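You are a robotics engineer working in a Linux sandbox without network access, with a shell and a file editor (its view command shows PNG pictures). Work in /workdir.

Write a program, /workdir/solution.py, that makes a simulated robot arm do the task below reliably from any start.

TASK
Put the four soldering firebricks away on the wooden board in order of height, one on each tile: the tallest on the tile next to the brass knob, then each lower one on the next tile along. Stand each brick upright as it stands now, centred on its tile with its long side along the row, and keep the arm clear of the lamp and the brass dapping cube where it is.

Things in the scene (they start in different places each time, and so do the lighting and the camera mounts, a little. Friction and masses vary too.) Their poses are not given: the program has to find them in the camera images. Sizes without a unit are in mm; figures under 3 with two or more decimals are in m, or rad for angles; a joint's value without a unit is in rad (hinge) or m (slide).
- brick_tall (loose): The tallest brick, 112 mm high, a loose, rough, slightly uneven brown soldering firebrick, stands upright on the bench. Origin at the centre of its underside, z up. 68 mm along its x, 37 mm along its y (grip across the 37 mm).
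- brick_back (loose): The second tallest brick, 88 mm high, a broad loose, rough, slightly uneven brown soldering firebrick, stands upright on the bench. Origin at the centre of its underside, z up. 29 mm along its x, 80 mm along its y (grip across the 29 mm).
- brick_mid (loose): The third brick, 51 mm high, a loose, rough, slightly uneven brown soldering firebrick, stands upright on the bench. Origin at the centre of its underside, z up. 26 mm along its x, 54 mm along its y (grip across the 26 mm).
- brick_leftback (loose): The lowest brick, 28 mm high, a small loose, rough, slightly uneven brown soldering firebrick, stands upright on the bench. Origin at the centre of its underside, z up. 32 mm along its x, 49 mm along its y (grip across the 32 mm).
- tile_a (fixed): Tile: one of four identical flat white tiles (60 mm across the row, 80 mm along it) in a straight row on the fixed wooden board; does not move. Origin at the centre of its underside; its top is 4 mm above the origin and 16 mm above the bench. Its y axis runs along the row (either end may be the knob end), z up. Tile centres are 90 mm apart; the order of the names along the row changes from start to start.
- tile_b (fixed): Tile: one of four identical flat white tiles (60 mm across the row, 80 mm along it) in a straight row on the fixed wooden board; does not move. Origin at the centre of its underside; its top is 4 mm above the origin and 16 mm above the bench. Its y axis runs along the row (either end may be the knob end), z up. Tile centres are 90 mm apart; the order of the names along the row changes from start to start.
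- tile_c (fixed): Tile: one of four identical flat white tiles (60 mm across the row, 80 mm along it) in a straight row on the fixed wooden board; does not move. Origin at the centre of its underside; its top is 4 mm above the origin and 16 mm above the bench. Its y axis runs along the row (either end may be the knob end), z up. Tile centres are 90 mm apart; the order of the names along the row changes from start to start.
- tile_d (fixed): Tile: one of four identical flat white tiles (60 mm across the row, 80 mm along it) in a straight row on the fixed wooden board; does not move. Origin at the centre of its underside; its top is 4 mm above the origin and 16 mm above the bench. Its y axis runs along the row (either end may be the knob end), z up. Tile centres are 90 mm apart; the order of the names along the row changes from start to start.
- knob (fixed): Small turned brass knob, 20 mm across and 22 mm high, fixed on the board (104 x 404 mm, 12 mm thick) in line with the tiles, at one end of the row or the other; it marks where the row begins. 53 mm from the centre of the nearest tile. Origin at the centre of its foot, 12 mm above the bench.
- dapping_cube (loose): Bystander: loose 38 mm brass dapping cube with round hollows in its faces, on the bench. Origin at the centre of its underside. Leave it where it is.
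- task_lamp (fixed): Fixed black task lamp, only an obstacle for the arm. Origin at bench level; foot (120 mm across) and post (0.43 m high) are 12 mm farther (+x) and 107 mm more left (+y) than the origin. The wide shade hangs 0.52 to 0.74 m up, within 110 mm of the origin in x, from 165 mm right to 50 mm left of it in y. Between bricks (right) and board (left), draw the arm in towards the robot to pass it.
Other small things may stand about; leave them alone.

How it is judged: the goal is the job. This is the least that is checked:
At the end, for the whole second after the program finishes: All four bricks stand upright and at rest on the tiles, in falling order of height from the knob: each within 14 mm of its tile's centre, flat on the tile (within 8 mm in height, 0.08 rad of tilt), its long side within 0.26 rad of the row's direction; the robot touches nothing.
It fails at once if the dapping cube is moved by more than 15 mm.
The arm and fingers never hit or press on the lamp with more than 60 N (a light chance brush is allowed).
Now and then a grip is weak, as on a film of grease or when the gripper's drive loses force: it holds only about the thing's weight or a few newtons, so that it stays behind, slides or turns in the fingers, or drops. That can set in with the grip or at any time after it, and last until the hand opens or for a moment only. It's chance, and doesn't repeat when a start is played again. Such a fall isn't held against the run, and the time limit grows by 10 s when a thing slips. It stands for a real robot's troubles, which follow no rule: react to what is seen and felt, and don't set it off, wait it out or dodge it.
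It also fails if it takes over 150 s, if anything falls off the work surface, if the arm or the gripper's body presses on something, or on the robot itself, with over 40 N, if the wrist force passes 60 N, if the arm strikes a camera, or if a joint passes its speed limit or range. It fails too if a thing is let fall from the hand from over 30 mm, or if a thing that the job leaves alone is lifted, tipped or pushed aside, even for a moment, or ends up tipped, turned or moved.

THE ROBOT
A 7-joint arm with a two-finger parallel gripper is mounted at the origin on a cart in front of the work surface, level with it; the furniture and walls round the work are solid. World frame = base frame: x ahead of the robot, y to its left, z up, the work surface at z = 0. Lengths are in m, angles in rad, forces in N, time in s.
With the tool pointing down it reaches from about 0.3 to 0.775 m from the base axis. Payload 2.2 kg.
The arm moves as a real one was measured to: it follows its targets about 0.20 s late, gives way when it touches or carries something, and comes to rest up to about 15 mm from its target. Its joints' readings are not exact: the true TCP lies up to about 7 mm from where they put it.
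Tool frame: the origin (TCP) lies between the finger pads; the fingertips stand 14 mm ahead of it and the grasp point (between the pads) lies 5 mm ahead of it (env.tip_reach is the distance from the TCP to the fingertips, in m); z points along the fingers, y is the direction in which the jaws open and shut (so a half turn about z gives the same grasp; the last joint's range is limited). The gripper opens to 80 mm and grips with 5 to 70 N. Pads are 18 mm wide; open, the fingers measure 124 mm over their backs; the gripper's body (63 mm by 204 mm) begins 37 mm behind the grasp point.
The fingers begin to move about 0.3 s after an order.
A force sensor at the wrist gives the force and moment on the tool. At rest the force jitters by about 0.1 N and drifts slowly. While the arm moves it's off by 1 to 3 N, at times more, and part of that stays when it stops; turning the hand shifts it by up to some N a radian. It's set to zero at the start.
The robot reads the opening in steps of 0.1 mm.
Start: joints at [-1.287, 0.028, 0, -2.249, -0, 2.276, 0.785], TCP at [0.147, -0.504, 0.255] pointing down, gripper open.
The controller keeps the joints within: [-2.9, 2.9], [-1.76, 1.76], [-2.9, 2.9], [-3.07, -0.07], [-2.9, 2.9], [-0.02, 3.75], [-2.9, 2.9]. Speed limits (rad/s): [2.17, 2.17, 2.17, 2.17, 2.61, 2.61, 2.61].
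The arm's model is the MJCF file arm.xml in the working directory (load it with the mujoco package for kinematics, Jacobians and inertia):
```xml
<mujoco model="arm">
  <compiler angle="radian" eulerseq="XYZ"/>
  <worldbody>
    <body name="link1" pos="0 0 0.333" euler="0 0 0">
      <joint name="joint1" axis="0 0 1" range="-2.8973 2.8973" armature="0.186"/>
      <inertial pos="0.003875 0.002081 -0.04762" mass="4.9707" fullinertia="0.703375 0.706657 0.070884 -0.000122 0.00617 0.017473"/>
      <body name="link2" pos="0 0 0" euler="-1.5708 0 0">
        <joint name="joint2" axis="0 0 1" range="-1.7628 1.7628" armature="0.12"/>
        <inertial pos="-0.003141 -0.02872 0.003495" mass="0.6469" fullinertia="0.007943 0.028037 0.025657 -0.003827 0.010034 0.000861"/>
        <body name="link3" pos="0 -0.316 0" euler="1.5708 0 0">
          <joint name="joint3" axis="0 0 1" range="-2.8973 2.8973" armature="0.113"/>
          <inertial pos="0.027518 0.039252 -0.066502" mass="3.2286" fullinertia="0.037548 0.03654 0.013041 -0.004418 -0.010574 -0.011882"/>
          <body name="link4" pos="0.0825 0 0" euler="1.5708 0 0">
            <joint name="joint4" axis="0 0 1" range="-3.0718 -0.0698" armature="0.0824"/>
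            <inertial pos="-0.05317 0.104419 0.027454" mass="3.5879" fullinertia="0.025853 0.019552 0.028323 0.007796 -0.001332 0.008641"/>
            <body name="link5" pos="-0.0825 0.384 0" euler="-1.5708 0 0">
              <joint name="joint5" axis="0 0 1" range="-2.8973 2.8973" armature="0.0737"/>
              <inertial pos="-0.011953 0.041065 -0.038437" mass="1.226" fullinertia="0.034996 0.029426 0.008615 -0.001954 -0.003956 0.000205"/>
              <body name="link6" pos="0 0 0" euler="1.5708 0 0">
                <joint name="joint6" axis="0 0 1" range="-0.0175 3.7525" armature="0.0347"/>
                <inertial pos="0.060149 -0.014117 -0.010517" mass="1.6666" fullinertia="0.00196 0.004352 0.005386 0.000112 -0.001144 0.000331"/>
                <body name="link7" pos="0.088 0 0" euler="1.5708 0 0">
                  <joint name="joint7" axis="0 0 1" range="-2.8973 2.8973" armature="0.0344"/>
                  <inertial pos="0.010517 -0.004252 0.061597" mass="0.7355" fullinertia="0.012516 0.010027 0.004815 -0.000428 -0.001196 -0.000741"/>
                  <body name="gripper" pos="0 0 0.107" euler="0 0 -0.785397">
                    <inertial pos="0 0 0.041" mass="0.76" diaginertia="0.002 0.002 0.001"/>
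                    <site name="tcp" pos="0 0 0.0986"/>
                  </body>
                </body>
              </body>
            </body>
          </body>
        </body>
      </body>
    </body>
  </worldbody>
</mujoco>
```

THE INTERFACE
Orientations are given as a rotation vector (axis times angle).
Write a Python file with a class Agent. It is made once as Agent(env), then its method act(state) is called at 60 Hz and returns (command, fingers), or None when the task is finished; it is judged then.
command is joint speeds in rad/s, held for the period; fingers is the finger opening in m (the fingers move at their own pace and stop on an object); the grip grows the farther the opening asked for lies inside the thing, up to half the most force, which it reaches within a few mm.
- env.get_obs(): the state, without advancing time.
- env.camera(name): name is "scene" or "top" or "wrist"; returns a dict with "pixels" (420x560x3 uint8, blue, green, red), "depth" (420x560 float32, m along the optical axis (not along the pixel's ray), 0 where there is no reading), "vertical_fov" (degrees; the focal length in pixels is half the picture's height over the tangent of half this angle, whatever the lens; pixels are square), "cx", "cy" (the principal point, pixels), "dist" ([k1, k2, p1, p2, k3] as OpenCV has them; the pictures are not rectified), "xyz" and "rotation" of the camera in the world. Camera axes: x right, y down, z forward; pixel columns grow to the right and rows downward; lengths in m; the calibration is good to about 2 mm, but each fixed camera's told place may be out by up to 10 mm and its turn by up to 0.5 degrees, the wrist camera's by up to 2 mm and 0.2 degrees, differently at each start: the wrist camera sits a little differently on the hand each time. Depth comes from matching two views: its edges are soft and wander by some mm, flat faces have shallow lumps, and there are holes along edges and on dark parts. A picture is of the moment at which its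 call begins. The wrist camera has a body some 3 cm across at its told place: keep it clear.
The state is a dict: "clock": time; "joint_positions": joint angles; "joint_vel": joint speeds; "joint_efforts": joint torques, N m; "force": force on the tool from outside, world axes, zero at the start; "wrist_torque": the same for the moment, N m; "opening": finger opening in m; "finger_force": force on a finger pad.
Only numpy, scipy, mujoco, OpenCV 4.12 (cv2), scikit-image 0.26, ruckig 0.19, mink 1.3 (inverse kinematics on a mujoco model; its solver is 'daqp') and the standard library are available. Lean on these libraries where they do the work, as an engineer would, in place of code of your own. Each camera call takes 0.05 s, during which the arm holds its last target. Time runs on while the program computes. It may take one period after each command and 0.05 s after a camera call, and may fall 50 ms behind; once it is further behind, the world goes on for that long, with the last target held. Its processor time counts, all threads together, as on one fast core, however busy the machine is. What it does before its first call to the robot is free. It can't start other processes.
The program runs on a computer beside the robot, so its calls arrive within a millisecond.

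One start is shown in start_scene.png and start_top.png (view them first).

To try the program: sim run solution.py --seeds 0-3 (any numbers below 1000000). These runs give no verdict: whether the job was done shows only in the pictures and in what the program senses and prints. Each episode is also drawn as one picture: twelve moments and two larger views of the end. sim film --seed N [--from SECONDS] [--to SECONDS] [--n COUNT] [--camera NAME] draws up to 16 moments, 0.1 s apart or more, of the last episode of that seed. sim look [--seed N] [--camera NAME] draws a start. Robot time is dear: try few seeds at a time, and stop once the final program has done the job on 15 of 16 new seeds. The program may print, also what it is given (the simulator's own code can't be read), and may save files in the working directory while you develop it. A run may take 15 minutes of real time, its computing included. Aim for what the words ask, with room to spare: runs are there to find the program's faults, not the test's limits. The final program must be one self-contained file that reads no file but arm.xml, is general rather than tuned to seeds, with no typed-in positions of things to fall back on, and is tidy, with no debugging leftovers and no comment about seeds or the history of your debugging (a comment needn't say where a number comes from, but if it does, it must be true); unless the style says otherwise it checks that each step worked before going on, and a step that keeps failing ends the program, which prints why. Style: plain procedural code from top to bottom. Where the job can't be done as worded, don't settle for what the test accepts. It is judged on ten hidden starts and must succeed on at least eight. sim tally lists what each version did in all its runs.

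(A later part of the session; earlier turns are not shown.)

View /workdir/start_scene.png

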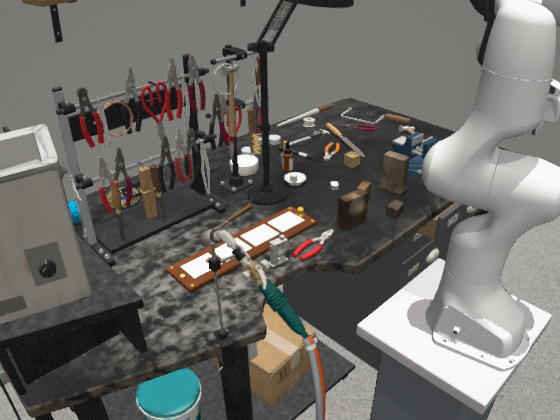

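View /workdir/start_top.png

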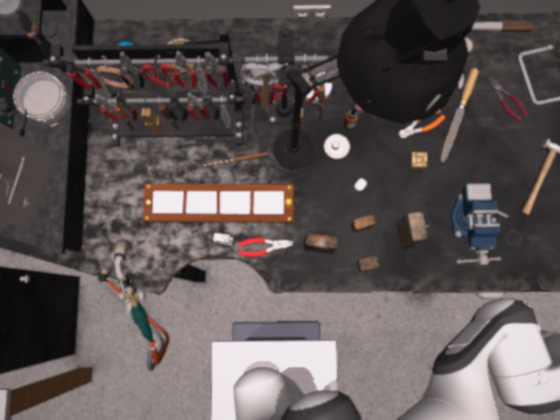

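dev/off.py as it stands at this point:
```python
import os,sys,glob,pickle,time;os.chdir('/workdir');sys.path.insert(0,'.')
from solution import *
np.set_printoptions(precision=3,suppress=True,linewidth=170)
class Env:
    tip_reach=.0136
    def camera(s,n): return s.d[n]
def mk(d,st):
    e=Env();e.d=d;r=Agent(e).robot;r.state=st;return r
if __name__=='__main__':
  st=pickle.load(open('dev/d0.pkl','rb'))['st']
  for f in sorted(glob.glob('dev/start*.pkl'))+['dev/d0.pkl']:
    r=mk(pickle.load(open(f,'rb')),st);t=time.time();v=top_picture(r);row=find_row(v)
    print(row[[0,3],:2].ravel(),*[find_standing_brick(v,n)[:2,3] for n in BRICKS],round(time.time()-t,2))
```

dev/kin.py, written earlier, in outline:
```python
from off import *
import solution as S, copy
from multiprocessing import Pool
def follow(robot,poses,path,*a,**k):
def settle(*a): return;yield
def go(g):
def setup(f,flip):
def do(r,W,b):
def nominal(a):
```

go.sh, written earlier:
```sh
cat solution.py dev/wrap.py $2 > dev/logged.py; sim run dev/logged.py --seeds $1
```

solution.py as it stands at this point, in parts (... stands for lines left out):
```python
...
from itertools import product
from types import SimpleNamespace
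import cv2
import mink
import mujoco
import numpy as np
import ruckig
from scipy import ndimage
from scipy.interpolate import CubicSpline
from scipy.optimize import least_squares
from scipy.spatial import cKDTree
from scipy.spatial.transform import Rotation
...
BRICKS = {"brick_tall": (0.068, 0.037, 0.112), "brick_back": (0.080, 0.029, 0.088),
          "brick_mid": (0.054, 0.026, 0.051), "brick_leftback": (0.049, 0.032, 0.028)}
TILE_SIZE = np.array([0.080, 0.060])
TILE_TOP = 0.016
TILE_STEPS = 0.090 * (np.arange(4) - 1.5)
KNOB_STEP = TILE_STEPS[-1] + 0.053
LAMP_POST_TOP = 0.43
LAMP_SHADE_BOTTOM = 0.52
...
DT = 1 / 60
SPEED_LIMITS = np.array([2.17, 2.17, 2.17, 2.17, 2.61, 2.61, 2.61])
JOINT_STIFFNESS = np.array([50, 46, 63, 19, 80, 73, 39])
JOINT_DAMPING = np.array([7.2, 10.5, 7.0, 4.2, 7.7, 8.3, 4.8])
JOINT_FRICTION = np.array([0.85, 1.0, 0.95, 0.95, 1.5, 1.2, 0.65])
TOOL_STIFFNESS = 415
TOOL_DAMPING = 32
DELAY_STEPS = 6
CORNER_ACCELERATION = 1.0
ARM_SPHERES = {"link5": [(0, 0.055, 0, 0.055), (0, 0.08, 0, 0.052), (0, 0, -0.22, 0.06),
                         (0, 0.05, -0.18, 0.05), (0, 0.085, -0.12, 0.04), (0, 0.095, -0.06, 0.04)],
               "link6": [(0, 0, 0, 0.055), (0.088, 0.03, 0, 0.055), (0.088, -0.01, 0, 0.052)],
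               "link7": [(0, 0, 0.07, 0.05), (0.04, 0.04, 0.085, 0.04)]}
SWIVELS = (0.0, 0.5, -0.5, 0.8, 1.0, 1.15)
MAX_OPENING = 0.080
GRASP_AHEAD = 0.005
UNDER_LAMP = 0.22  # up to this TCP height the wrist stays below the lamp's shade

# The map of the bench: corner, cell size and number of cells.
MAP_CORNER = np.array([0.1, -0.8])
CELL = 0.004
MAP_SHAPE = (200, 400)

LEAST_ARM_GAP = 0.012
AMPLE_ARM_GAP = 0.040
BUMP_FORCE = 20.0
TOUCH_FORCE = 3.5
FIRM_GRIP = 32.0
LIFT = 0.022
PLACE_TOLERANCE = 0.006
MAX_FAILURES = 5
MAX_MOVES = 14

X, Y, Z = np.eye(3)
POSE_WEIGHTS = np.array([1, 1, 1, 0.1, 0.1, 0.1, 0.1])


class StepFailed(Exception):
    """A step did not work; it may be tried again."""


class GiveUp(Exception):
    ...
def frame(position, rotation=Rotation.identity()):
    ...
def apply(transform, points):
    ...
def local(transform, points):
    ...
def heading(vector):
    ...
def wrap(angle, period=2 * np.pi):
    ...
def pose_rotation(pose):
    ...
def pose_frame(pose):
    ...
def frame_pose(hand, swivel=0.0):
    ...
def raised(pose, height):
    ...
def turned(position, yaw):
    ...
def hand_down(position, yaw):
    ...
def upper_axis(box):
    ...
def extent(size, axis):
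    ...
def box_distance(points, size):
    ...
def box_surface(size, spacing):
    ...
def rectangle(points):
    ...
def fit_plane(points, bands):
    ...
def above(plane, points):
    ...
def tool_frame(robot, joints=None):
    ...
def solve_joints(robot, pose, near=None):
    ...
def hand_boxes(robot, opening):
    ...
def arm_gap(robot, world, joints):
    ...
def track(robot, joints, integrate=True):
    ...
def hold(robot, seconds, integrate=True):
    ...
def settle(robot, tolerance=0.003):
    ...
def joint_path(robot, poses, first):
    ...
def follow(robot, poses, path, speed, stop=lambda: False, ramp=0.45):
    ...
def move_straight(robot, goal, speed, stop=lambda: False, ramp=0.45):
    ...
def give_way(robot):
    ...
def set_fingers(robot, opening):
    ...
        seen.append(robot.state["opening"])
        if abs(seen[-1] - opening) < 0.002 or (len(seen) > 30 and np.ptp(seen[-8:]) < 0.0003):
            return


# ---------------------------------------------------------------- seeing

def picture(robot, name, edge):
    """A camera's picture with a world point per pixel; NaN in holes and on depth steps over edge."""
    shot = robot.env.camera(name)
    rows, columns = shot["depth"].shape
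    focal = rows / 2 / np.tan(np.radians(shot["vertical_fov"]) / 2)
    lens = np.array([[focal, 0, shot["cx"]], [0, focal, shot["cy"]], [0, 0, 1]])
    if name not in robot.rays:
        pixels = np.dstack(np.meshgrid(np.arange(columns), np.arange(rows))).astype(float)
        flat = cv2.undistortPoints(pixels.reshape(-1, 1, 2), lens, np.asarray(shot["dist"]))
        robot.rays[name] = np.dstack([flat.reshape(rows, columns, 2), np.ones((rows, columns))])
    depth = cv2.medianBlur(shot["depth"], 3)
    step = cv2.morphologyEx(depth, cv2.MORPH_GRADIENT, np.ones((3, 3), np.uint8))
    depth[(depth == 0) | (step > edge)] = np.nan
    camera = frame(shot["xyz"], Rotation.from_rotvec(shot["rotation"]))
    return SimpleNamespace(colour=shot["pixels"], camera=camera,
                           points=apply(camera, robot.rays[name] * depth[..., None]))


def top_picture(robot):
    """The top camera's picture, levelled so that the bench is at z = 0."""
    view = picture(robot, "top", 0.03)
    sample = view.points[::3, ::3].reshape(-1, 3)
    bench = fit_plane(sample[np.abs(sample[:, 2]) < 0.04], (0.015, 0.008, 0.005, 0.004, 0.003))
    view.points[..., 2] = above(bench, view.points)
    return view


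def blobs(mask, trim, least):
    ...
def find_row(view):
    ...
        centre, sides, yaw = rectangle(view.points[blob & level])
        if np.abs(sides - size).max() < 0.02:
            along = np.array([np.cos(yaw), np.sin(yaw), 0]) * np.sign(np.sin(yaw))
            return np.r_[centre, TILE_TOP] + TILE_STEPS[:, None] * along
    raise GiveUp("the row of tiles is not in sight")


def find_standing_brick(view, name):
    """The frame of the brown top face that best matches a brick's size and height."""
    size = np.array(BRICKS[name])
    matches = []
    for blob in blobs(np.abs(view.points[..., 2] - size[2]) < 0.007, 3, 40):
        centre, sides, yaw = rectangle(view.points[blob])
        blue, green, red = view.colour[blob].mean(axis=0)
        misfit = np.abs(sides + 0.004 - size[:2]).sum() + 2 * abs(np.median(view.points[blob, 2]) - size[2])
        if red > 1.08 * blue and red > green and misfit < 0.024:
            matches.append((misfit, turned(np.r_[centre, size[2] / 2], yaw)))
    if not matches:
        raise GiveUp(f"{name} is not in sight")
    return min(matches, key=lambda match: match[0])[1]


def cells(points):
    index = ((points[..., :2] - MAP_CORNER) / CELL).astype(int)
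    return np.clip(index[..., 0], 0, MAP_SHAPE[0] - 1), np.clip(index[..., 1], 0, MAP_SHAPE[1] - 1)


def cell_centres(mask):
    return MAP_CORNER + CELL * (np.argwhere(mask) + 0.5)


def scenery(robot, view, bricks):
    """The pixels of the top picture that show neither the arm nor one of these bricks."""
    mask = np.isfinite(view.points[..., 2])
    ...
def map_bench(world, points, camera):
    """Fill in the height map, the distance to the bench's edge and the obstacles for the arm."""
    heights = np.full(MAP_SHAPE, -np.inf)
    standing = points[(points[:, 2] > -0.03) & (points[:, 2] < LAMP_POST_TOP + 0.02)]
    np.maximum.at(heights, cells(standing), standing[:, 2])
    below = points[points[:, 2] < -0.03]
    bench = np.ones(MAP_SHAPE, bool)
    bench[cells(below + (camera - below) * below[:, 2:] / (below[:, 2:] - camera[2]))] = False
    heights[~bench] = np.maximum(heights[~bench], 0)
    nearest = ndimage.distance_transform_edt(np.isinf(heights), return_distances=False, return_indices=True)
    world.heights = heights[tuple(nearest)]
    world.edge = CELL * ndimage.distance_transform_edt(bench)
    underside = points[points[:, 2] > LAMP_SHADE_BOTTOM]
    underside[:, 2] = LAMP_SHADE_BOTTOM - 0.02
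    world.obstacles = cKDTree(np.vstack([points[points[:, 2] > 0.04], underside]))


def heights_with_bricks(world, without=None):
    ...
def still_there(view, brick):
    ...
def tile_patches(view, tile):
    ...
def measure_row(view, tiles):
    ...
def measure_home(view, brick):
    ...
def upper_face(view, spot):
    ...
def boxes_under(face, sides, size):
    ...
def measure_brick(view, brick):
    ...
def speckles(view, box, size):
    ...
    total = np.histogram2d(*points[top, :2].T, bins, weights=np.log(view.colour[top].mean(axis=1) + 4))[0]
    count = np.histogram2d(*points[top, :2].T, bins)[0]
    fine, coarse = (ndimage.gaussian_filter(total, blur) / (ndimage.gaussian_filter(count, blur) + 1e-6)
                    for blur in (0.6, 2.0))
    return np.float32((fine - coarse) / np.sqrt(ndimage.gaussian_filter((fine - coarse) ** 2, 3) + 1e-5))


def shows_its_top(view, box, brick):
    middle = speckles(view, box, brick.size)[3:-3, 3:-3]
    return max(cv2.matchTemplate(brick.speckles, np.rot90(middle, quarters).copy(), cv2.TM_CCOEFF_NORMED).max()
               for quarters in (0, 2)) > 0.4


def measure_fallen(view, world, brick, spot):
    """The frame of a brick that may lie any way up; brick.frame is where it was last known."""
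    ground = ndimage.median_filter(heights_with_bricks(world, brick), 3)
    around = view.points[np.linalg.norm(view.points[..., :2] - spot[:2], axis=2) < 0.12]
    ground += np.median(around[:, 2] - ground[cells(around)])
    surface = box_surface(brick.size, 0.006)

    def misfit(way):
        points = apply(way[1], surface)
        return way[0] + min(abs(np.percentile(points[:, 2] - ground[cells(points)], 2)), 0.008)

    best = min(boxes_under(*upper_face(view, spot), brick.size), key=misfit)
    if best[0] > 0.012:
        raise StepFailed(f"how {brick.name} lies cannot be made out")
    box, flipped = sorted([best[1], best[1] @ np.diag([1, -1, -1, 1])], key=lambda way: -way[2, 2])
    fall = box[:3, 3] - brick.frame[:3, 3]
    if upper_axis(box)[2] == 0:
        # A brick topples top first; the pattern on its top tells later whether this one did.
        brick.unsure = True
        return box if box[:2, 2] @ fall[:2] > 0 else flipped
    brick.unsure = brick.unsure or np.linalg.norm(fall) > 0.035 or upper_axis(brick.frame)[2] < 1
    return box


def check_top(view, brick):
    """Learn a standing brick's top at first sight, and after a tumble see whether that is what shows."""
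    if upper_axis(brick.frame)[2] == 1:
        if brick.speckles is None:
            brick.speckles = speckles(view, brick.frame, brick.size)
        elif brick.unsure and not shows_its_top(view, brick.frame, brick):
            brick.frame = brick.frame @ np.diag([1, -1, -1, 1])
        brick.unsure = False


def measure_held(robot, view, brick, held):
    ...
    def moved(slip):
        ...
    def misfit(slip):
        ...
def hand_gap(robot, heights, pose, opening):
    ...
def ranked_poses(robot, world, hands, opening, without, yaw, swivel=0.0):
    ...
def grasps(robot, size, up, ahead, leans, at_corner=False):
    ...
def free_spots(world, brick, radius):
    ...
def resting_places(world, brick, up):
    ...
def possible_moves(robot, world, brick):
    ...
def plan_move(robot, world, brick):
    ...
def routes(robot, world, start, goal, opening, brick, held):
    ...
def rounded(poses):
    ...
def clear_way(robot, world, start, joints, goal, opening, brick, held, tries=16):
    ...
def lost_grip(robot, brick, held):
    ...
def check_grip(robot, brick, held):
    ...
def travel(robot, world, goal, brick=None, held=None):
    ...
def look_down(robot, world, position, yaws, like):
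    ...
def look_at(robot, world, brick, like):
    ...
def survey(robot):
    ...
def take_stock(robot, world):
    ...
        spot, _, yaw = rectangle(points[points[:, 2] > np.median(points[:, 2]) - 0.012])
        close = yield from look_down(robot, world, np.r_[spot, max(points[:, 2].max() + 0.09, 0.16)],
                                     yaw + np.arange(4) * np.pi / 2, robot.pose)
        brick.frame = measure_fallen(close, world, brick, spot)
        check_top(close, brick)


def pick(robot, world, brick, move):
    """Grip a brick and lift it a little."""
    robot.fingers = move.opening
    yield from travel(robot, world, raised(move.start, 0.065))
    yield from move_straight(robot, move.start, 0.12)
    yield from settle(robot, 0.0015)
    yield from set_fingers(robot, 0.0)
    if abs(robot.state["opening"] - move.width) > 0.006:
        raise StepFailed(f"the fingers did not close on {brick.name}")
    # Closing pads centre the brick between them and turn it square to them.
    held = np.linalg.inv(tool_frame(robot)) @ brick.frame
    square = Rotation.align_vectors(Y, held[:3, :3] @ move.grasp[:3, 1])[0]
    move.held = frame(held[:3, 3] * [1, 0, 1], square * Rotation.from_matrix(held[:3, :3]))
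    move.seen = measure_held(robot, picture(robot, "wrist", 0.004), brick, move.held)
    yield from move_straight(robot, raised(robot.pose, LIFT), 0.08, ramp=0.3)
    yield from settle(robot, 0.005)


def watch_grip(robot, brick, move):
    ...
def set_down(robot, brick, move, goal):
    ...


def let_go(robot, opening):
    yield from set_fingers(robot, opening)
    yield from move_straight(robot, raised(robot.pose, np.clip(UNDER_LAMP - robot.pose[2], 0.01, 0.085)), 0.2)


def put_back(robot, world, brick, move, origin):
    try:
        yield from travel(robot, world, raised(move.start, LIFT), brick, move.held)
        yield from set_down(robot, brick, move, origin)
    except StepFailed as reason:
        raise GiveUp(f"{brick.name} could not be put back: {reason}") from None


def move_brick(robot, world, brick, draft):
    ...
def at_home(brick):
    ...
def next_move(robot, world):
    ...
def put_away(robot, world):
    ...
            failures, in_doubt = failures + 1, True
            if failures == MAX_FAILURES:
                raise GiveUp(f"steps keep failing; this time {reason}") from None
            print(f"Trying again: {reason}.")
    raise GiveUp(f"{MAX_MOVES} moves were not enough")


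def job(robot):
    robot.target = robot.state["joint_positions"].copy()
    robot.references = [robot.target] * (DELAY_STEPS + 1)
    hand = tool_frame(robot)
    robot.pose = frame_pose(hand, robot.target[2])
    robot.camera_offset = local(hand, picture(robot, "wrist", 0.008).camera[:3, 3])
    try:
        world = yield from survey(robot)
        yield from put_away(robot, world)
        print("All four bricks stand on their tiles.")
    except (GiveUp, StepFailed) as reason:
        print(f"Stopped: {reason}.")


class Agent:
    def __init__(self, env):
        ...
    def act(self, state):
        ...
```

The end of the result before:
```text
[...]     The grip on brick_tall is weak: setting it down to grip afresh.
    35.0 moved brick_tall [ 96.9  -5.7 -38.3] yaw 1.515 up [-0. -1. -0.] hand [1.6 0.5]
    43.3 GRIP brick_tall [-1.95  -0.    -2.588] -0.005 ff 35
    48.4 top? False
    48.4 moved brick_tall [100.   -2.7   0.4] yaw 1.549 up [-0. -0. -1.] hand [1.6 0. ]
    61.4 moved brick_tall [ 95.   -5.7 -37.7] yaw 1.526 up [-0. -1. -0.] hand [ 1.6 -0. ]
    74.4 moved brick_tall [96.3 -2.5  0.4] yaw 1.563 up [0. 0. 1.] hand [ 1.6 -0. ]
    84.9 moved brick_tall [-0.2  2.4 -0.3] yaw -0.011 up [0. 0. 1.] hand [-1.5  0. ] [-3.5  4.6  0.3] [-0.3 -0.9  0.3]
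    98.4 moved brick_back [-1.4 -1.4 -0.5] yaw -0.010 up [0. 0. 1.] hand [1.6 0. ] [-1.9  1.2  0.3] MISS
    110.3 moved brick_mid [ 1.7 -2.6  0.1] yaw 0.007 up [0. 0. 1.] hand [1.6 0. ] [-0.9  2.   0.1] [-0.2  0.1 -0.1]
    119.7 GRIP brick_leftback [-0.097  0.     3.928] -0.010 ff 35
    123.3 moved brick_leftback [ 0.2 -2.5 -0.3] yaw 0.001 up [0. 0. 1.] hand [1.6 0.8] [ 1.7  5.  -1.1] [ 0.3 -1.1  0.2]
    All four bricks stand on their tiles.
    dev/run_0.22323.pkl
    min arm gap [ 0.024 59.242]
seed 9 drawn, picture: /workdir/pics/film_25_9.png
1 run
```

```bash
cd /workdir/dev; cat > t3.py <<'E'
from off import *
d=pickle.load(open('dev/run_0.22323.pkl','rb'));b=d['world'].bricks[3]
ps=[p for p in d['pics'] if p[3] in('pick','watch_grip')][-3:];ims=[]
held=np.linalg.inv(grasps(SimpleNamespace(camera_offset=np.array([.069,0,-.078])),b.size,Z,X,[0])[0])
for n,st,c,_ in ps:
    c['depth']=np.float32(c['depth']/20000);r=mk({'wrist':c},st);v=picture(r,'wrist',.004);h=tool_frame(r)
    s=measure_held(r,v,b,held);print(st['clock'],s[:3,3]*1000,s[0,2])
    P=local(h,v.points[::2,::2].reshape(-1,3));P=P[(abs(P[:,1])<.012)&(P[:,2]<.04)]
    im=np.full((420,420,3),255,np.uint8)
    for p in P: cv2.circle(im,(int(p[0]*6000+100),int(p[2]*6000+150)),1,(0,0,255))
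    for p in apply(s,box_surface(b.size,.002)):
        if abs(p[1])<.001:cv2.circle(im,(int(p[0]*6000+100),int(p[2]*6000+150)),1,(255,0,0))
    ims.append(np.hstack([c['pixels'],im]))
cv2.imwrite('m.png',np.vstack(ims))
E
python t3.py
```

View /workdir/m.png

```text
115.225 [-0.328  0.     7.029] 0.0029863402475057907
115.925 [-0.312  0.     7.04 ] 0.0012949538281879353
119.6917 [-0.49  0.   10.96] 0.011632039111181353
```

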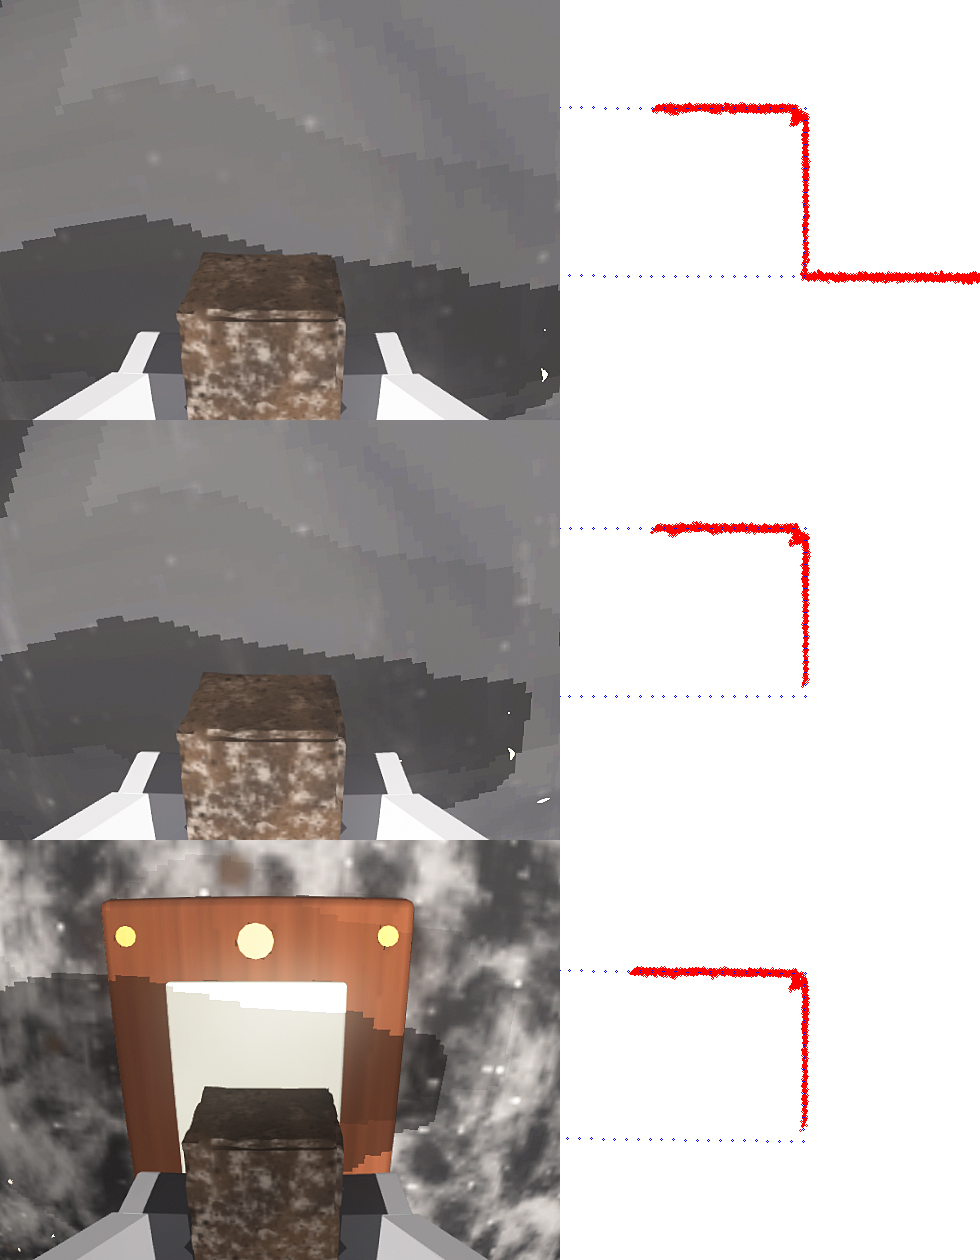

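```bash
cd /workdir; python - <<'E'
s=open('solution.py').read()
def rep(a,b,n=1):
    global s
    assert s.count(a)==n,a;s=s.replace(a,b)
rep("np.diag([1, -1, -1, 1])","UPSIDE_DOWN",2)
rep("POSE_WEIGHTS = np.array([1, 1, 1, 0.1, 0.1, 0.1, 0.1])\n","UPSIDE_DOWN = np.diag([1, -1, -1, 1])\nPOSE_WEIGHTS = np.array([1, 1, 1, 0.1, 0.1, 0.1, 0.1])  # a radian counts as 0.1 m of travel\n")
rep('''def shows_its_top(view, box, brick):
    middle = speckles(view, box, brick.size)''','''def shows_its_top(view, brick):
    middle = speckles(view, brick.frame, brick.size)''')
rep('''        elif brick.unsure and not shows_its_top(view, brick.frame, brick):
            brick.frame = brick.frame @ UPSIDE_DOWN
        brick.unsure = False
''','''        elif brick.unsure and not shows_its_top(view, brick):
            brick.frame = brick.frame @ UPSIDE_DOWN
        else:
            brick.unsure = False
''')
rep("ARM_SPHERES = {","# Spheres (x, y, z, radius) that stand for the forearm and wrist, in their links' frames.\nARM_SPHERES = {")
rep("LEAST_ARM_GAP = 0.012\n","# Margins and thresholds, in m and N.\nLEAST_ARM_GAP = 0.012\n")
rep('''        print("All four bricks stand on their tiles.")
''','''        misses = [f"{1000 * np.linalg.norm((brick.frame - brick.home)[:2, 3]):.1f}" for brick in world.bricks]
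        print(f"All four bricks stand on their tiles, {', '.join(misses)} mm off centre.")
''')
rep('''def pick(robot, world, brick, move):
    """Grip a brick and lift it a little."""''','''def pick(robot, world, brick, move):
    """Grip a brick and lift it a little.

    move.held becomes the brick's frame in the tool frame, and move.seen the same as the
    wrist camera makes it out, against which any later slip is measured.
    """''')
rep('''def put_back(robot, world, brick, move, origin):
''','''def put_back(robot, world, brick, move, origin):
    """Return a held brick to where it was taken from."""
''')
rep('''def job(robot):
''','''def job(robot):
    """The whole job, from the first look to the last check."""
''')
open('solution.py','w').write(s)
E
python -m pyflakes solution.py 2>/dev/null; time sim run solution.py --seeds 100-107
```

```text
seed 100: ran (45.46 s, 2.83 s of it while the program computed)
  peaks (forces smoothed over 0.04 s; joint_speed as a share of its limit): {'wrist_N': 3.8, 'joint_speed': 0.57}
  printed:
    Trying again: there is no room to move brick_leftback.
    Trying again: there is no room to move brick_leftback.
    Trying again: there is no room to move brick_leftback.
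    Trying again: there is no room to move brick_leftback.
    Stopped: steps keep failing; this time there is no room to move brick_leftback.
seed 101: ran (56.75 s, 0.92 s of it while the program computed)
  peaks (forces smoothed over 0.04 s; joint_speed as a share of its limit): {'wrist_N': 4.15, 'joint_speed': 0.51}
  printed:
    All four bricks stand on their tiles, 0.3, 0.3, 1.9, 1.8 mm off centre.
seed 102: ran (59.31 s, 1.07 s of it while the program computed)
  peaks (forces smoothed over 0.04 s; joint_speed as a share of its limit): {'wrist_N': 4.26, 'joint_speed': 0.57}
  printed:
    All four bricks stand on their tiles, 2.2, 0.9, 1.4, 1.6 mm off centre.
seed 103: ran (55.39 s, 1.01 s of it while the program computed)
  peaks (forces smoothed over 0.04 s; joint_speed as a share of its limit): {'wrist_N': 12.03, 'joint_speed': 0.57}
  printed:
    All four bricks stand on their tiles, 0.7, 0.5, 0.6, 1.5 mm off centre.
seed 104: ran (58.62 s, 1.33 s of it while the program computed)
  peaks (forces smoothed over 0.04 s; joint_speed as a share of its limit): {'wrist_N': 4.49, 'joint_speed': 0.56}
  printed:
    All four bricks stand on their tiles, 2.3, 0.2, 1.7, 1.1 mm off centre.
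seed 105: ran (59.63 s, 1.15 s of it while the program computed)
  peaks (forces smoothed over 0.04 s; joint_speed as a share of its limit): {'wrist_N': 4.01, 'joint_speed': 0.56}
  printed:
    All four bricks stand on their tiles, 1.1, 1.3, 3.8, 3.0 mm off centre.
seed 106: ran (55.86 s, 0.97 s of it while the program computed)
  peaks (forces smoothed over 0.04 s; joint_speed as a share of its limit): {'wrist_N': 4.99, 'joint_speed': 0.57}
  printed:
    All four bricks stand on their tiles, 2.1, 0.3, 2.4, 1.9 mm off centre.
seed 107: ran (59.91 s, 1.01 s of it while the program computed)
  peaks (forces smoothed over 0.04 s; joint_speed as a share of its limit): {'wrist_N': 3.9, 'joint_speed': 0.57}
  printed:
    The grip on brick_leftback is weak: setting it down to grip afresh.
    All four bricks stand on their tiles, 2.2, 1.1, 0.6, 0.7 mm off centre.
seed 100 drawn, picture: /workdir/pics/film_33_100.png
seed 101 drawn, picture: /workdir/pics/film_33_101.png
seed 102 drawn, picture: /workdir/pics/film_33_102.png
seed 103 drawn, picture: /workdir/pics/film_33_103.png
seed 104 drawn, picture: /workdir/pics/film_33_104.png
seed 105 drawn, picture: /workdir/pics/film_33_105.png
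seed 106 drawn, picture: /workdir/pics/film_33_106.png
seed 107 drawn, picture: /workdir/pics/film_33_107.png
8 run

real	6m25.073s
user	0m0.073s
sys	0m0.008s
```

View /workdir/pics/film_33_100.png

```bash
cd /workdir; rm -f dev/run_*; sh go.sh 100; sh go.sh 103
```

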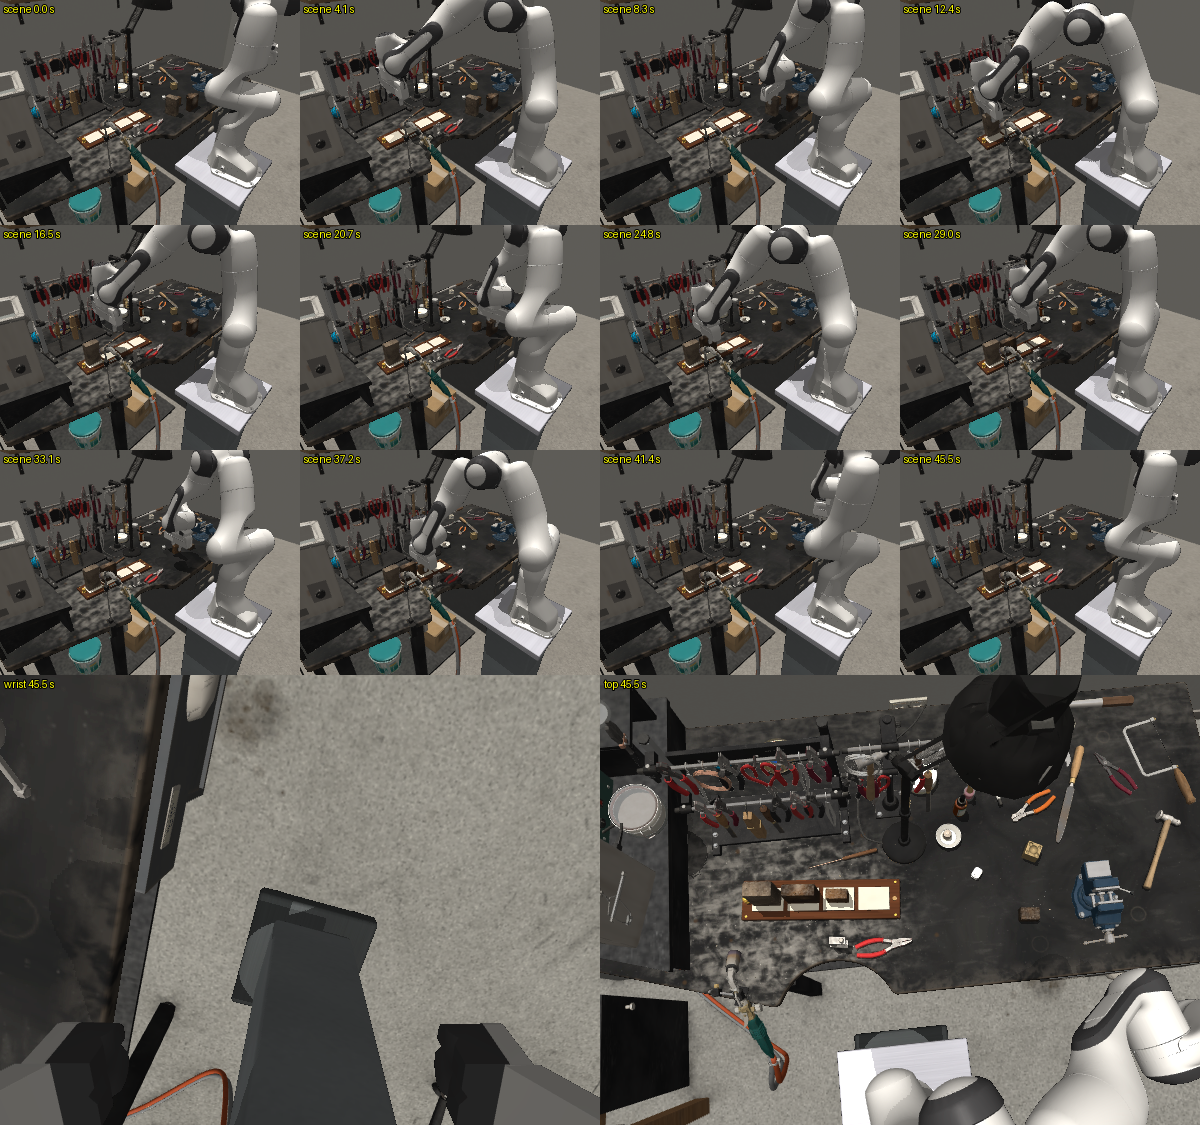

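```text
seed 100: ran (54.02 s, 1.1 s of it while the program computed)
  peaks (forces smoothed over 0.04 s; joint_speed as a share of its limit): {'wrist_N': 4.44, 'joint_speed': 0.57}
  printed:
    15.8 moved brick_tall [-0.7  1.4  0.1] yaw 0.007 up [0. 0. 1.] hand [1.5 0. ] [0.3 1.9 0.3] [ 0.3 -1.2 -0.1]
    28.4 moved brick_back [-0.  -0.1 -0.1] yaw -0.006 up [0. 0. 1.] hand [-1.7  0. ] MISS MISS
    39.3 moved brick_mid [ 0.4 -0.5  0.3] yaw -0.009 up [0. 0. 1.] hand [-1.7  0. ] [1.  3.1 0.1] [ 0.3 -0.9  0. ]
    50.2 moved brick_leftback [-0.3 -0.8 -0. ] yaw 0.006 up [0. 0. 1.] hand [-1.7  0. ] [0.  3.5 0.3] [ 0.4 -0.8 -0. ]
    All four bricks stand on their tiles, 1.6, 0.1, 0.7, 0.9 mm off centre.
    dev/run_0.21572.pkl
    min arm gap [ 0.054 13.475]
seed 100 drawn, picture: /workdir/pics/film_34_100.png
1 run
seed 103: ran (54.82 s, 1.08 s of it while the program computed)
  peaks (forces smoothed over 0.04 s; joint_speed as a share of its limit): {'wrist_N': 4.44, 'joint_speed': 0.57}
  printed:
    16.5 moved brick_tall [-0.3  0.6  0.2] yaw 0.008 up [0. 0. 1.] hand [ 1.6 -0. ] [-0.6  2.1  0.1] [-0.1 -1.2  0. ]
    28.2 moved brick_back [-0.4  0.8  0.2] yaw 0.005 up [0. 0. 1.] hand [-1.5  0. ] [ 0.   4.6 -0.4] MISS
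    40.6 moved brick_mid [-0.3  0.4  0.1] yaw -0.007 up [0. 0. 1.] hand [-1.5  0. ] [-0.9  5.5 -0.3] [ 0.4 -0.9  0.2]
    51.0 moved brick_leftback [-0.5 -0.2 -0.1] yaw -0.017 up [0. 0. 1.] hand [-1.5  0. ] [-1.8  6.1 -0.1] [-0.  -0.8  0.1]
    All four bricks stand on their tiles, 0.7, 0.9, 0.4, 0.5 mm off centre.
    dev/run_0.23156.pkl
    min arm gap [ 0.051 14.658]
seed 103 drawn, picture: /workdir/pics/film_35_103.png
1 run
```

```bash
cd /workdir; cat > dev/dump2.py <<'E'
import pickle, numpy as np
class Agent:
    def __init__(s, env): s.env=env
    def act(s, st):
        for i in range(16): pickle.dump({'top':s.env.camera('top')},open('dev/rep_%02d.pkl'%i,'wb'))
E
sim run dev/dump2.py --seeds 100 | head -1; cd dev; cat > t4.py <<'E'
from kin import *
for f in sorted(glob.glob('dev/rep_*')):
    r,W=setup(f,-1);b=W.bricks[3]
    for o in W.bricks[:3]: o.frame=o.home
    H=heights_with_bricks(W,b);i,j=cells(b.frame[:3,3])
    print(f,b.frame[:2,3],'max near %.3f'%H[i-25:i+26,j-15:j+16].max(),[round(hand_gap(r,H,frame_pose(T@g),.058),3) for T in (b.frame,b.home) for g in grasps(r,b.size,Z,X,[0])],getattr(plan_move(r,W,b),'kind',None))
E
python t4.py
```

```text
seed 100: ran (2.1 s)
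dev/rep_00.pkl [ 0.43 -0.37] max near 0.010 [np.float64(0.045), np.float64(0.045), np.float64(0.03), np.float64(0.029)] home
dev/rep_01.pkl [ 0.43  -0.369] max near 0.007 [np.float64(0.047), np.float64(0.047), np.float64(0.03), np.float64(0.029)] home
dev/rep_02.pkl [ 0.43 -0.37] max near 0.007 [np.float64(0.047), np.float64(0.047), np.float64(0.03), np.float64(0.029)] home
dev/rep_03.pkl [ 0.43 -0.37] max near 0.008 [np.float64(0.045), np.float64(0.045), np.float64(0.03), np.float64(0.029)] home
dev/rep_04.pkl [ 0.431 -0.37 ] max near 0.011 [np.float64(0.029), np.float64(0.029), np.float64(0.03), np.float64(0.029)] home
dev/rep_05.pkl [ 0.43 -0.37] max near 0.008 [np.float64(0.028), np.float64(0.028), np.float64(0.03), np.float64(0.029)] home
dev/rep_06.pkl [ 0.43  -0.371] max near 0.006 [np.float64(0.044), np.float64(0.044), np.float64(0.03), np.float64(0.029)] home
dev/rep_07.pkl [ 0.43  -0.369] max near 0.006 [np.float64(0.047), np.float64(0.047), np.float64(0.03), np.float64(0.029)] home
dev/rep_08.pkl [ 0.429 -0.37 ] max near 0.010 [np.float64(0.035), np.float64(0.035), np.float64(0.03), np.float64(0.029)] home
dev/rep_09.pkl [ 0.429 -0.37 ] max near 0.008 [np.float64(0.037), np.float64(0.037), np.float64(0.03), np.float64(0.029)] home
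dev/rep_10.pkl [ 0.43 -0.37] max near 0.006 [np.float64(0.046), np.float64(0.046), np.float64(0.03), np.float64(0.029)] home
dev/rep_11.pkl [ 0.43  -0.371] max near 0.010 [np.float64(0.037), np.float64(0.037), np.float64(0.03), np.float64(0.029)] home
dev/rep_12.pkl [ 0.428 -0.371] max near 0.008 [np.float64(0.037), np.float64(0.037), np.float64(0.03), np.float64(0.029)] home
dev/rep_13.pkl [ 0.43  -0.368] max near 0.010 [np.float64(0.025), np.float64(0.025), np.float64(0.03), np.float64(0.029)] home
dev/rep_14.pkl [ 0.43  -0.371] max near 0.008 [np.float64(0.037), np.float64(0.037), np.float64(0.03), np.float64(0.029)] home
dev/rep_15.pkl [ 0.43  -0.371] max near 0.012 [np.float64(0.029), np.float64(0.029), np.float64(0.03), np.float64(0.029)] home
```

```bash
cd /workdir/dev; cat > t5.py <<'E'
from kin import *
for f in sorted(glob.glob('dev/rep_*'))+files:
    r=mk(pickle.load(open(f,'rb')),st0);view=top_picture(r);o=[]
    for name in BRICKS:
        size=np.array(BRICKS[name]);M=[]
        for blob in blobs(np.abs(view.points[..., 2] - size[2]) < 0.007, 3, 40):
            centre, sides, yaw = rectangle(view.points[blob]);b,g,rd=view.colour[blob].mean(0)
            mf=np.abs(sides + 0.004 - size[:2]).sum() + 2 * abs(np.median(view.points[blob, 2]) - size[2])
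            if mf<.03: M.append((round(mf*1000),'%.2f,%.2f r/b %.2f'%(*centre,rd/b)))
        M.sort();o.append(M[:3] if name[6]=='l' else [m[0] for m in M])
    print(f[-11:-4],*o)
r,W=setup('dev/rep_00.pkl',-1);b=W.bricks[3]
for o in W.bricks[:3]: o.frame=o.home
W.heights[cells(apply(b.frame,np.array([0,.04,0])))]=.012;print(plan_move(r,W,b).kind)
E
python t5.py
```

```text
/rep_00 [7, 18] [7, 20] [3] [(6, '0.43,-0.37 r/b 1.47'), (19, '0.65,-0.07 r/b 1.15'), (19, '0.76,-0.04 r/b 1.12')]
/rep_01 [6, 21] [1] [4] [(8, '0.43,-0.37 r/b 1.48'), (12, '0.59,-0.41 r/b 1.74'), (15, '0.65,-0.07 r/b 1.15')]
/rep_02 [2, 22, 26] [1] [4] [(5, '0.43,-0.37 r/b 1.47'), (17, '0.65,-0.07 r/b 1.15'), (21, '0.45,-0.51 r/b 0.69')]
/rep_03 [5, 24] [7] [3] [(5, '0.43,-0.37 r/b 1.47'), (17, '0.65,-0.07 r/b 1.15'), (19, '0.59,-0.41 r/b 1.74')]
/rep_04 [8, 16, 25] [7] [9] [(5, '0.43,-0.37 r/b 1.47'), (13, '0.76,-0.05 r/b 1.12'), (16, '0.65,-0.07 r/b 1.14')]
/rep_05 [7, 22, 28] [5, 26] [7] [(6, '0.43,-0.37 r/b 1.48'), (14, '0.60,-0.41 r/b 1.74'), (19, '0.82,0.33 r/b 1.12')]
/rep_06 [6, 20, 22] [9] [5] [(8, '0.43,-0.37 r/b 1.47'), (24, '0.65,-0.08 r/b 1.15'), (26, '0.76,-0.05 r/b 1.12')]
/rep_07 [2, 22, 23] [7, 28] [4] [(6, '0.43,-0.37 r/b 1.48'), (13, '0.65,-0.07 r/b 1.15'), (19, '0.71,0.26 r/b 1.13')]
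/rep_08 [4, 21, 29] [7] [8] [(3, '0.43,-0.37 r/b 1.48'), (20, '0.82,0.32 r/b 1.11'), (21, '0.76,-0.05 r/b 1.12')]
/rep_09 [4, 18, 22] [3, 24] [3] [(9, '0.43,-0.37 r/b 1.47'), (12, '0.76,-0.05 r/b 1.12'), (16, '0.65,-0.07 r/b 1.15')]
/rep_10 [4, 18, 21] [10, 21] [9] [(6, '0.43,-0.37 r/b 1.47'), (9, '0.65,-0.08 r/b 1.15'), (20, '0.60,-0.40 r/b 1.75')]
/rep_11 [6, 22, 23] [8, 28] [4] [(5, '0.43,-0.37 r/b 1.47'), (9, '0.65,-0.08 r/b 1.14'), (13, '0.76,-0.05 r/b 1.12')]
/rep_12 [5, 21, 25] [5] [8] [(6, '0.43,-0.37 r/b 1.47'), (15, '0.76,-0.05 r/b 1.13'), (23, '0.65,-0.07 r/b 1.15')]
/rep_13 [5, 17, 25] [4, 25] [6] [(9, '0.43,-0.37 r/b 1.48'), (16, '0.76,-0.05 r/b 1.13'), (17, '0.66,-0.07 r/b 1.14')]
/rep_14 [4, 19, 24] [7, 30] [5] [(4, '0.43,-0.37 r/b 1.47'), (12, '0.59,-0.41 r/b 1.74'), (20, '0.45,-0.51 r/b 0.69')]
/rep_15 [4, 22, 22] [5, 29] [3] [(6, '0.43,-0.37 r/b 1.47'), (10, '0.65,-0.07 r/b 1.14'), (20, '0.59,-0.41 r/b 1.74')]
0.21762 [4, 22, 28] [9, 22] [6] [(7, '0.47,-0.23 r/b 1.45'), (16, '0.75,-0.04 r/b 1.06'), (18, '0.62,-0.40 r/b 1.69')]
0.21872 [5, 19] [7, 29] [2] [(10, '0.43,-0.36 r/b 1.43'), (22, '0.77,0.11 r/b 1.10'), (23, '0.57,-0.40 r/b 1.71')]
0.22184 [5, 26, 28] [8] [7] [(11, '0.35,-0.26 r/b 1.43'), (12, '0.64,-0.06 r/b 1.09'), (19, '0.56,-0.37 r/b 1.68')]
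0.22226 [8, 16, 28] [8] [5] [(15, '0.44,-0.35 r/b 1.44'), (18, '0.65,-0.05 r/b 1.11'), (18, '0.76,-0.02 r/b 1.09')]
0.22558 [4, 21, 30] [3, 29] [8] [(5, '0.41,-0.11 r/b 1.42'), (18, '0.59,-0.38 r/b 1.65'), (27, '0.65,-0.04 r/b 1.10')]
0.22880 [5, 26, 30] [8] [3] [(10, '0.35,-0.25 r/b 1.43'), (12, '0.65,-0.05 r/b 1.12'), (21, '0.46,-0.49 r/b 0.65')]
0.23012 [7, 23, 27] [9, 29] [6] [(7, '0.37,-0.24 r/b 1.43'), (20, '0.61,-0.39 r/b 1.68'), (24, '0.77,0.12 r/b 1.10')]
0.23602 [3, 20, 22] [7, 24] [3] [(8, '0.39,-0.13 r/b 1.43'), (21, '0.82,0.15 r/b 1.12'), (23, '0.59,-0.41 r/b 1.68')]
0.24147 [5, 20, 21] [8, 24] [5] [(3, '0.45,-0.23 r/b 1.55'), (8, '0.75,-0.03 r/b 1.15'), (18, '0.45,-0.49 r/b 0.69')]
0.24556 [2, 19, 25] [6, 25] [4] [(6, '0.45,-0.35 r/b 1.40'), (22, '0.46,-0.49 r/b 0.61'), (23, '0.66,-0.05 r/b 1.10')]
0.24680 [9, 13, 24] [7, 28] [8] [(4, '0.35,-0.24 r/b 1.38'), (11, '0.67,-0.06 r/b 1.10'), (18, '0.77,0.11 r/b 1.09')]
0.25323 [4, 22, 29] [7, 28] [9] [(8, '0.46,-0.24 r/b 1.38'), (16, '0.45,-0.50 r/b 0.71'), (20, '0.76,-0.04 r/b 1.06')]
dev/d0 [7, 20, 23] [6, 22] [3] [(2, '0.40,-0.12 r/b 1.51'), (13, '0.66,-0.06 r/b 1.15'), (16, '0.81,0.16 r/b 1.16')]
shift
```

```bash
cd /workdir; python - <<'E'
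s=open('solution.py').read()
def between(a,b,new):
    global s
    i=s.index(a);j=s.index(b,i);s=s[:i]+new+s[j:]
def rep(a,b,n=1):
    global s
    assert s.count(a)==n,a;s=s.replace(a,b)
rep('''def picture(robot, name, edge):
    """A camera's picture with a world point per pixel; NaN in holes and on depth steps over edge."""
    shot = robot.env.camera(name)
''','''def picture(robot, name, edge, count=1):
    """A camera's picture with a world point per pixel; NaN in holes and on depth steps over edge.

    The depth is the median of so many shots.
    """
    shots = [robot.env.camera(name) for _ in range(count)]
    shot = shots[0]
''')
rep('depth = cv2.medianBlur(shot["depth"], 3)','depth = cv2.medianBlur(np.median([each["depth"] for each in shots], axis=0), 3)')
rep('picture(robot, "top", 0.03)','picture(robot, "top", 0.03, count=5)')
between("def find_standing_brick(","def cells(",'''def find_standing_brick(view, name):
    """The frame of the brown, free-standing block that best matches a brick's size and height."""
    size = np.array(BRICKS[name])
    matches = []
    for blob in blobs(np.abs(view.points[..., 2] - size[2]) < 0.007, 3, 40):
        centre, sides, yaw = rectangle(view.points[blob])
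        blue, green, red = view.colour[blob].mean(axis=0)
        if red < 1.08 * blue or red < green or np.abs(sides - size[:2]).max() > 0.02:
            continue
        box = turned(np.r_[centre, size[2] / 2], yaw)
        outside = box_distance(local(box, view.points)[..., :2], size[:2])
        height = np.percentile(view.points[outside < -0.003, 2], 70)
        ground = np.percentile(view.points[(outside > 0.008) & (outside < 0.02), 2], 75)
        misfit = np.abs(sides + 0.004 - size[:2]).sum() + 2 * abs(height - size[2])
        if misfit < 0.022 and ground < 0.009:
            matches.append((misfit, box))
    if not matches:
        raise GiveUp(f"{name} is not in sight")
    return min(matches, key=lambda match: match[0])[1]


''')
rep('''    world.heights = heights[tuple(nearest)]
''','''    heights = heights[tuple(nearest)]
    world.heights = np.where(heights < 0.03, ndimage.median_filter(heights, 3), heights)
''')
open('solution.py','w').write(s)
E
cd dev; cat > t5.py <<'E'
from kin import *
import inspect
src=inspect.getsource(S.find_standing_brick).replace("if misfit < 0.022 and ground < 0.009:","if misfit<.04:").replace("(misfit, box)","(round(misfit*1000),round(ground*1000),'%.2f,%.2f'%tuple(centre))").replace("min(matches, key=lambda match: match[0])[1]","sorted(matches)");exec(src)
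reps=[pickle.load(open(f,'rb'))['top'] for f in sorted(glob.glob('dev/rep_*'))]
def show(r,l):
    v=top_picture(r);o=[find_standing_brick(v,n) for n in BRICKS];print(l,*[(m[0][:2],[x for x in m[1:] if x[1]<12]) for m in o])
for f in sorted(glob.glob('dev/rep_*'))+files: show(mk(pickle.load(open(f,'rb')),st0),f[-11:-4])
for k in range(0,12,2):
    r=mk({},st0);it=iter(reps[k:]);r.env.camera=lambda n:next(it);show(r,'five')
E
python t5.py
```

```text
/rep_00 ((6, 2), []) ((9, 1), []) ((1, 1), []) ((5, 1), [(21, 1, '0.59,-0.41')])
/rep_01 ((4, 2), []) ((2, 1), []) ((4, 1), []) ((7, 1), [(15, 2, '0.59,-0.41')])
/rep_02 ((2, 2), []) ((3, 1), []) ((2, 1), []) ((4, 1), [])
/rep_03 ((3, 3), []) ((8, 1), []) ((1, 2), []) ((3, 1), [(21, 1, '0.59,-0.41'), (40, 6, '0.84,-0.56')])
/rep_04 ((6, 2), []) ((8, 2), []) ((8, 1), []) ((3, 1), [(22, 0, '0.59,-0.41'), (29, 4, '0.85,-0.57'), (35, 4, '0.74,-0.83')])
/rep_05 ((6, 2), []) ((8, 2), []) ((5, 2), []) ((4, 1), [(15, 2, '0.60,-0.41'), (32, 5, '0.84,-0.56')])
/rep_06 ((6, 3), []) ((11, 1), []) ((4, 1), []) ((6, 1), [])
/rep_07 ((2, 2), []) ((9, 2), []) ((4, 2), []) ((4, 1), [(25, 0, '0.59,-0.41')])
/rep_08 ((4, 1), []) ((8, 1), []) ((5, 1), []) ((2, 1), [(28, 4, '1.00,-0.73')])
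/rep_09 ((3, 4), []) ((5, 1), []) ((1, 1), []) ((8, 1), [])
/rep_10 ((2, 2), []) ((12, 2), []) ((7, 1), []) ((4, 2), [(25, 0, '0.60,-0.40'), (36, 6, '0.84,-0.56')])
/rep_11 ((4, 2), []) ((9, 1), []) ((1, 1), []) ((5, 2), [(28, 0, '0.60,-0.41'), (37, 7, '0.84,-0.56')])
/rep_12 ((6, 2), []) ((5, 1), []) ((7, 2), []) ((5, 1), [(33, 0, '0.60,-0.40')])
/rep_13 ((6, 2), []) ((3, 1), []) ((4, 1), []) ((6, 1), [(40, 6, '0.84,-0.56')])
/rep_14 ((7, 2), []) ((6, 2), []) ((4, 1), []) ((2, 0), [(16, 2, '0.59,-0.41'), (40, 7, '0.84,-0.57')])
/rep_15 ((3, 2), []) ((6, 2), []) ((1, 2), []) ((4, 1), [(24, 0, '0.59,-0.41'), (37, 3, '0.85,-0.57'), (37, 7, '0.82,0.33')])
0.21762 ((3, 1), []) ((8, 2), []) ((4, 0), []) ((5, 1), [(20, 4, '0.62,-0.40')])
0.21872 ((6, 0), []) ((7, 2), []) ((3, 1), []) ((8, 2), [(26, 1, '0.57,-0.40')])
0.22184 ((4, 1), []) ((7, 1), []) ((5, 1), []) ((9, 1), [(22, 1, '0.56,-0.37'), (35, 3, '0.84,-0.55')])
0.22226 ((7, 0), []) ((6, 2), []) ((8, 2), []) ((12, 1), [(25, 1, '0.63,-0.36')])
0.22558 ((2, 2), []) ((4, 1), []) ((4, 1), []) ((3, 1), [(22, 1, '0.59,-0.38')])
0.22880 ((4, 0), []) ((7, 1), []) ((5, 1), []) ((8, 0), [(27, 1, '0.59,-0.36')])
0.23012 ((5, 0), []) ((8, 1), []) ((5, 1), []) ((7, 2), [(22, 2, '0.61,-0.39')])
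0.23602 ((5, 2), []) ((5, 1), []) ((4, 1), []) ((6, 1), [(28, 1, '0.59,-0.41'), (28, 5, '0.85,-0.55')])
0.24147 ((4, 1), []) ((7, 1), []) ((3, 1), []) ((4, 1), [(22, 0, '0.59,-0.38')])
0.24556 ((1, 2), []) ((4, 1), []) ((4, 1), []) ((5, 1), [])
0.24680 ((8, 1), []) ((6, 0), []) ((7, 0), []) ((6, 1), [(29, 6, '0.85,-0.54')])
0.25323 ((4, 0), []) ((6, 1), []) ((6, 1), []) ((6, 2), [(26, 0, '0.62,-0.41')])
dev/d0 ((6, 0), []) ((4, 1), []) ((2, 1), []) ((3, 1), [(34, 6, '0.84,-0.54')])
five ((5, 2), []) ((5, 1), []) ((1, 1), []) ((4, 1), [(26, 1, '0.59,-0.41')])
five ((5, 2), []) ((7, 1), []) ((2, 1), []) ((5, 1), [(19, 0, '0.60,-0.41'), (33, 5, '0.84,-0.56')])
five ((4, 2), []) ((7, 1), []) ((4, 1), []) ((4, 1), [(18, 0, '0.59,-0.41'), (31, 4, '0.84,-0.57')])
five ((3, 2), []) ((8, 1), []) ((4, 1), []) ((2, 1), [])
five ((3, 2), []) ((9, 1), []) ((5, 1), []) ((2, 1), [(16, 0, '0.59,-0.41')])
five ((3, 2), []) ((6, 1), []) ((5, 1), []) ((4, 1), [(16, 0, '0.59,-0.41')])
```

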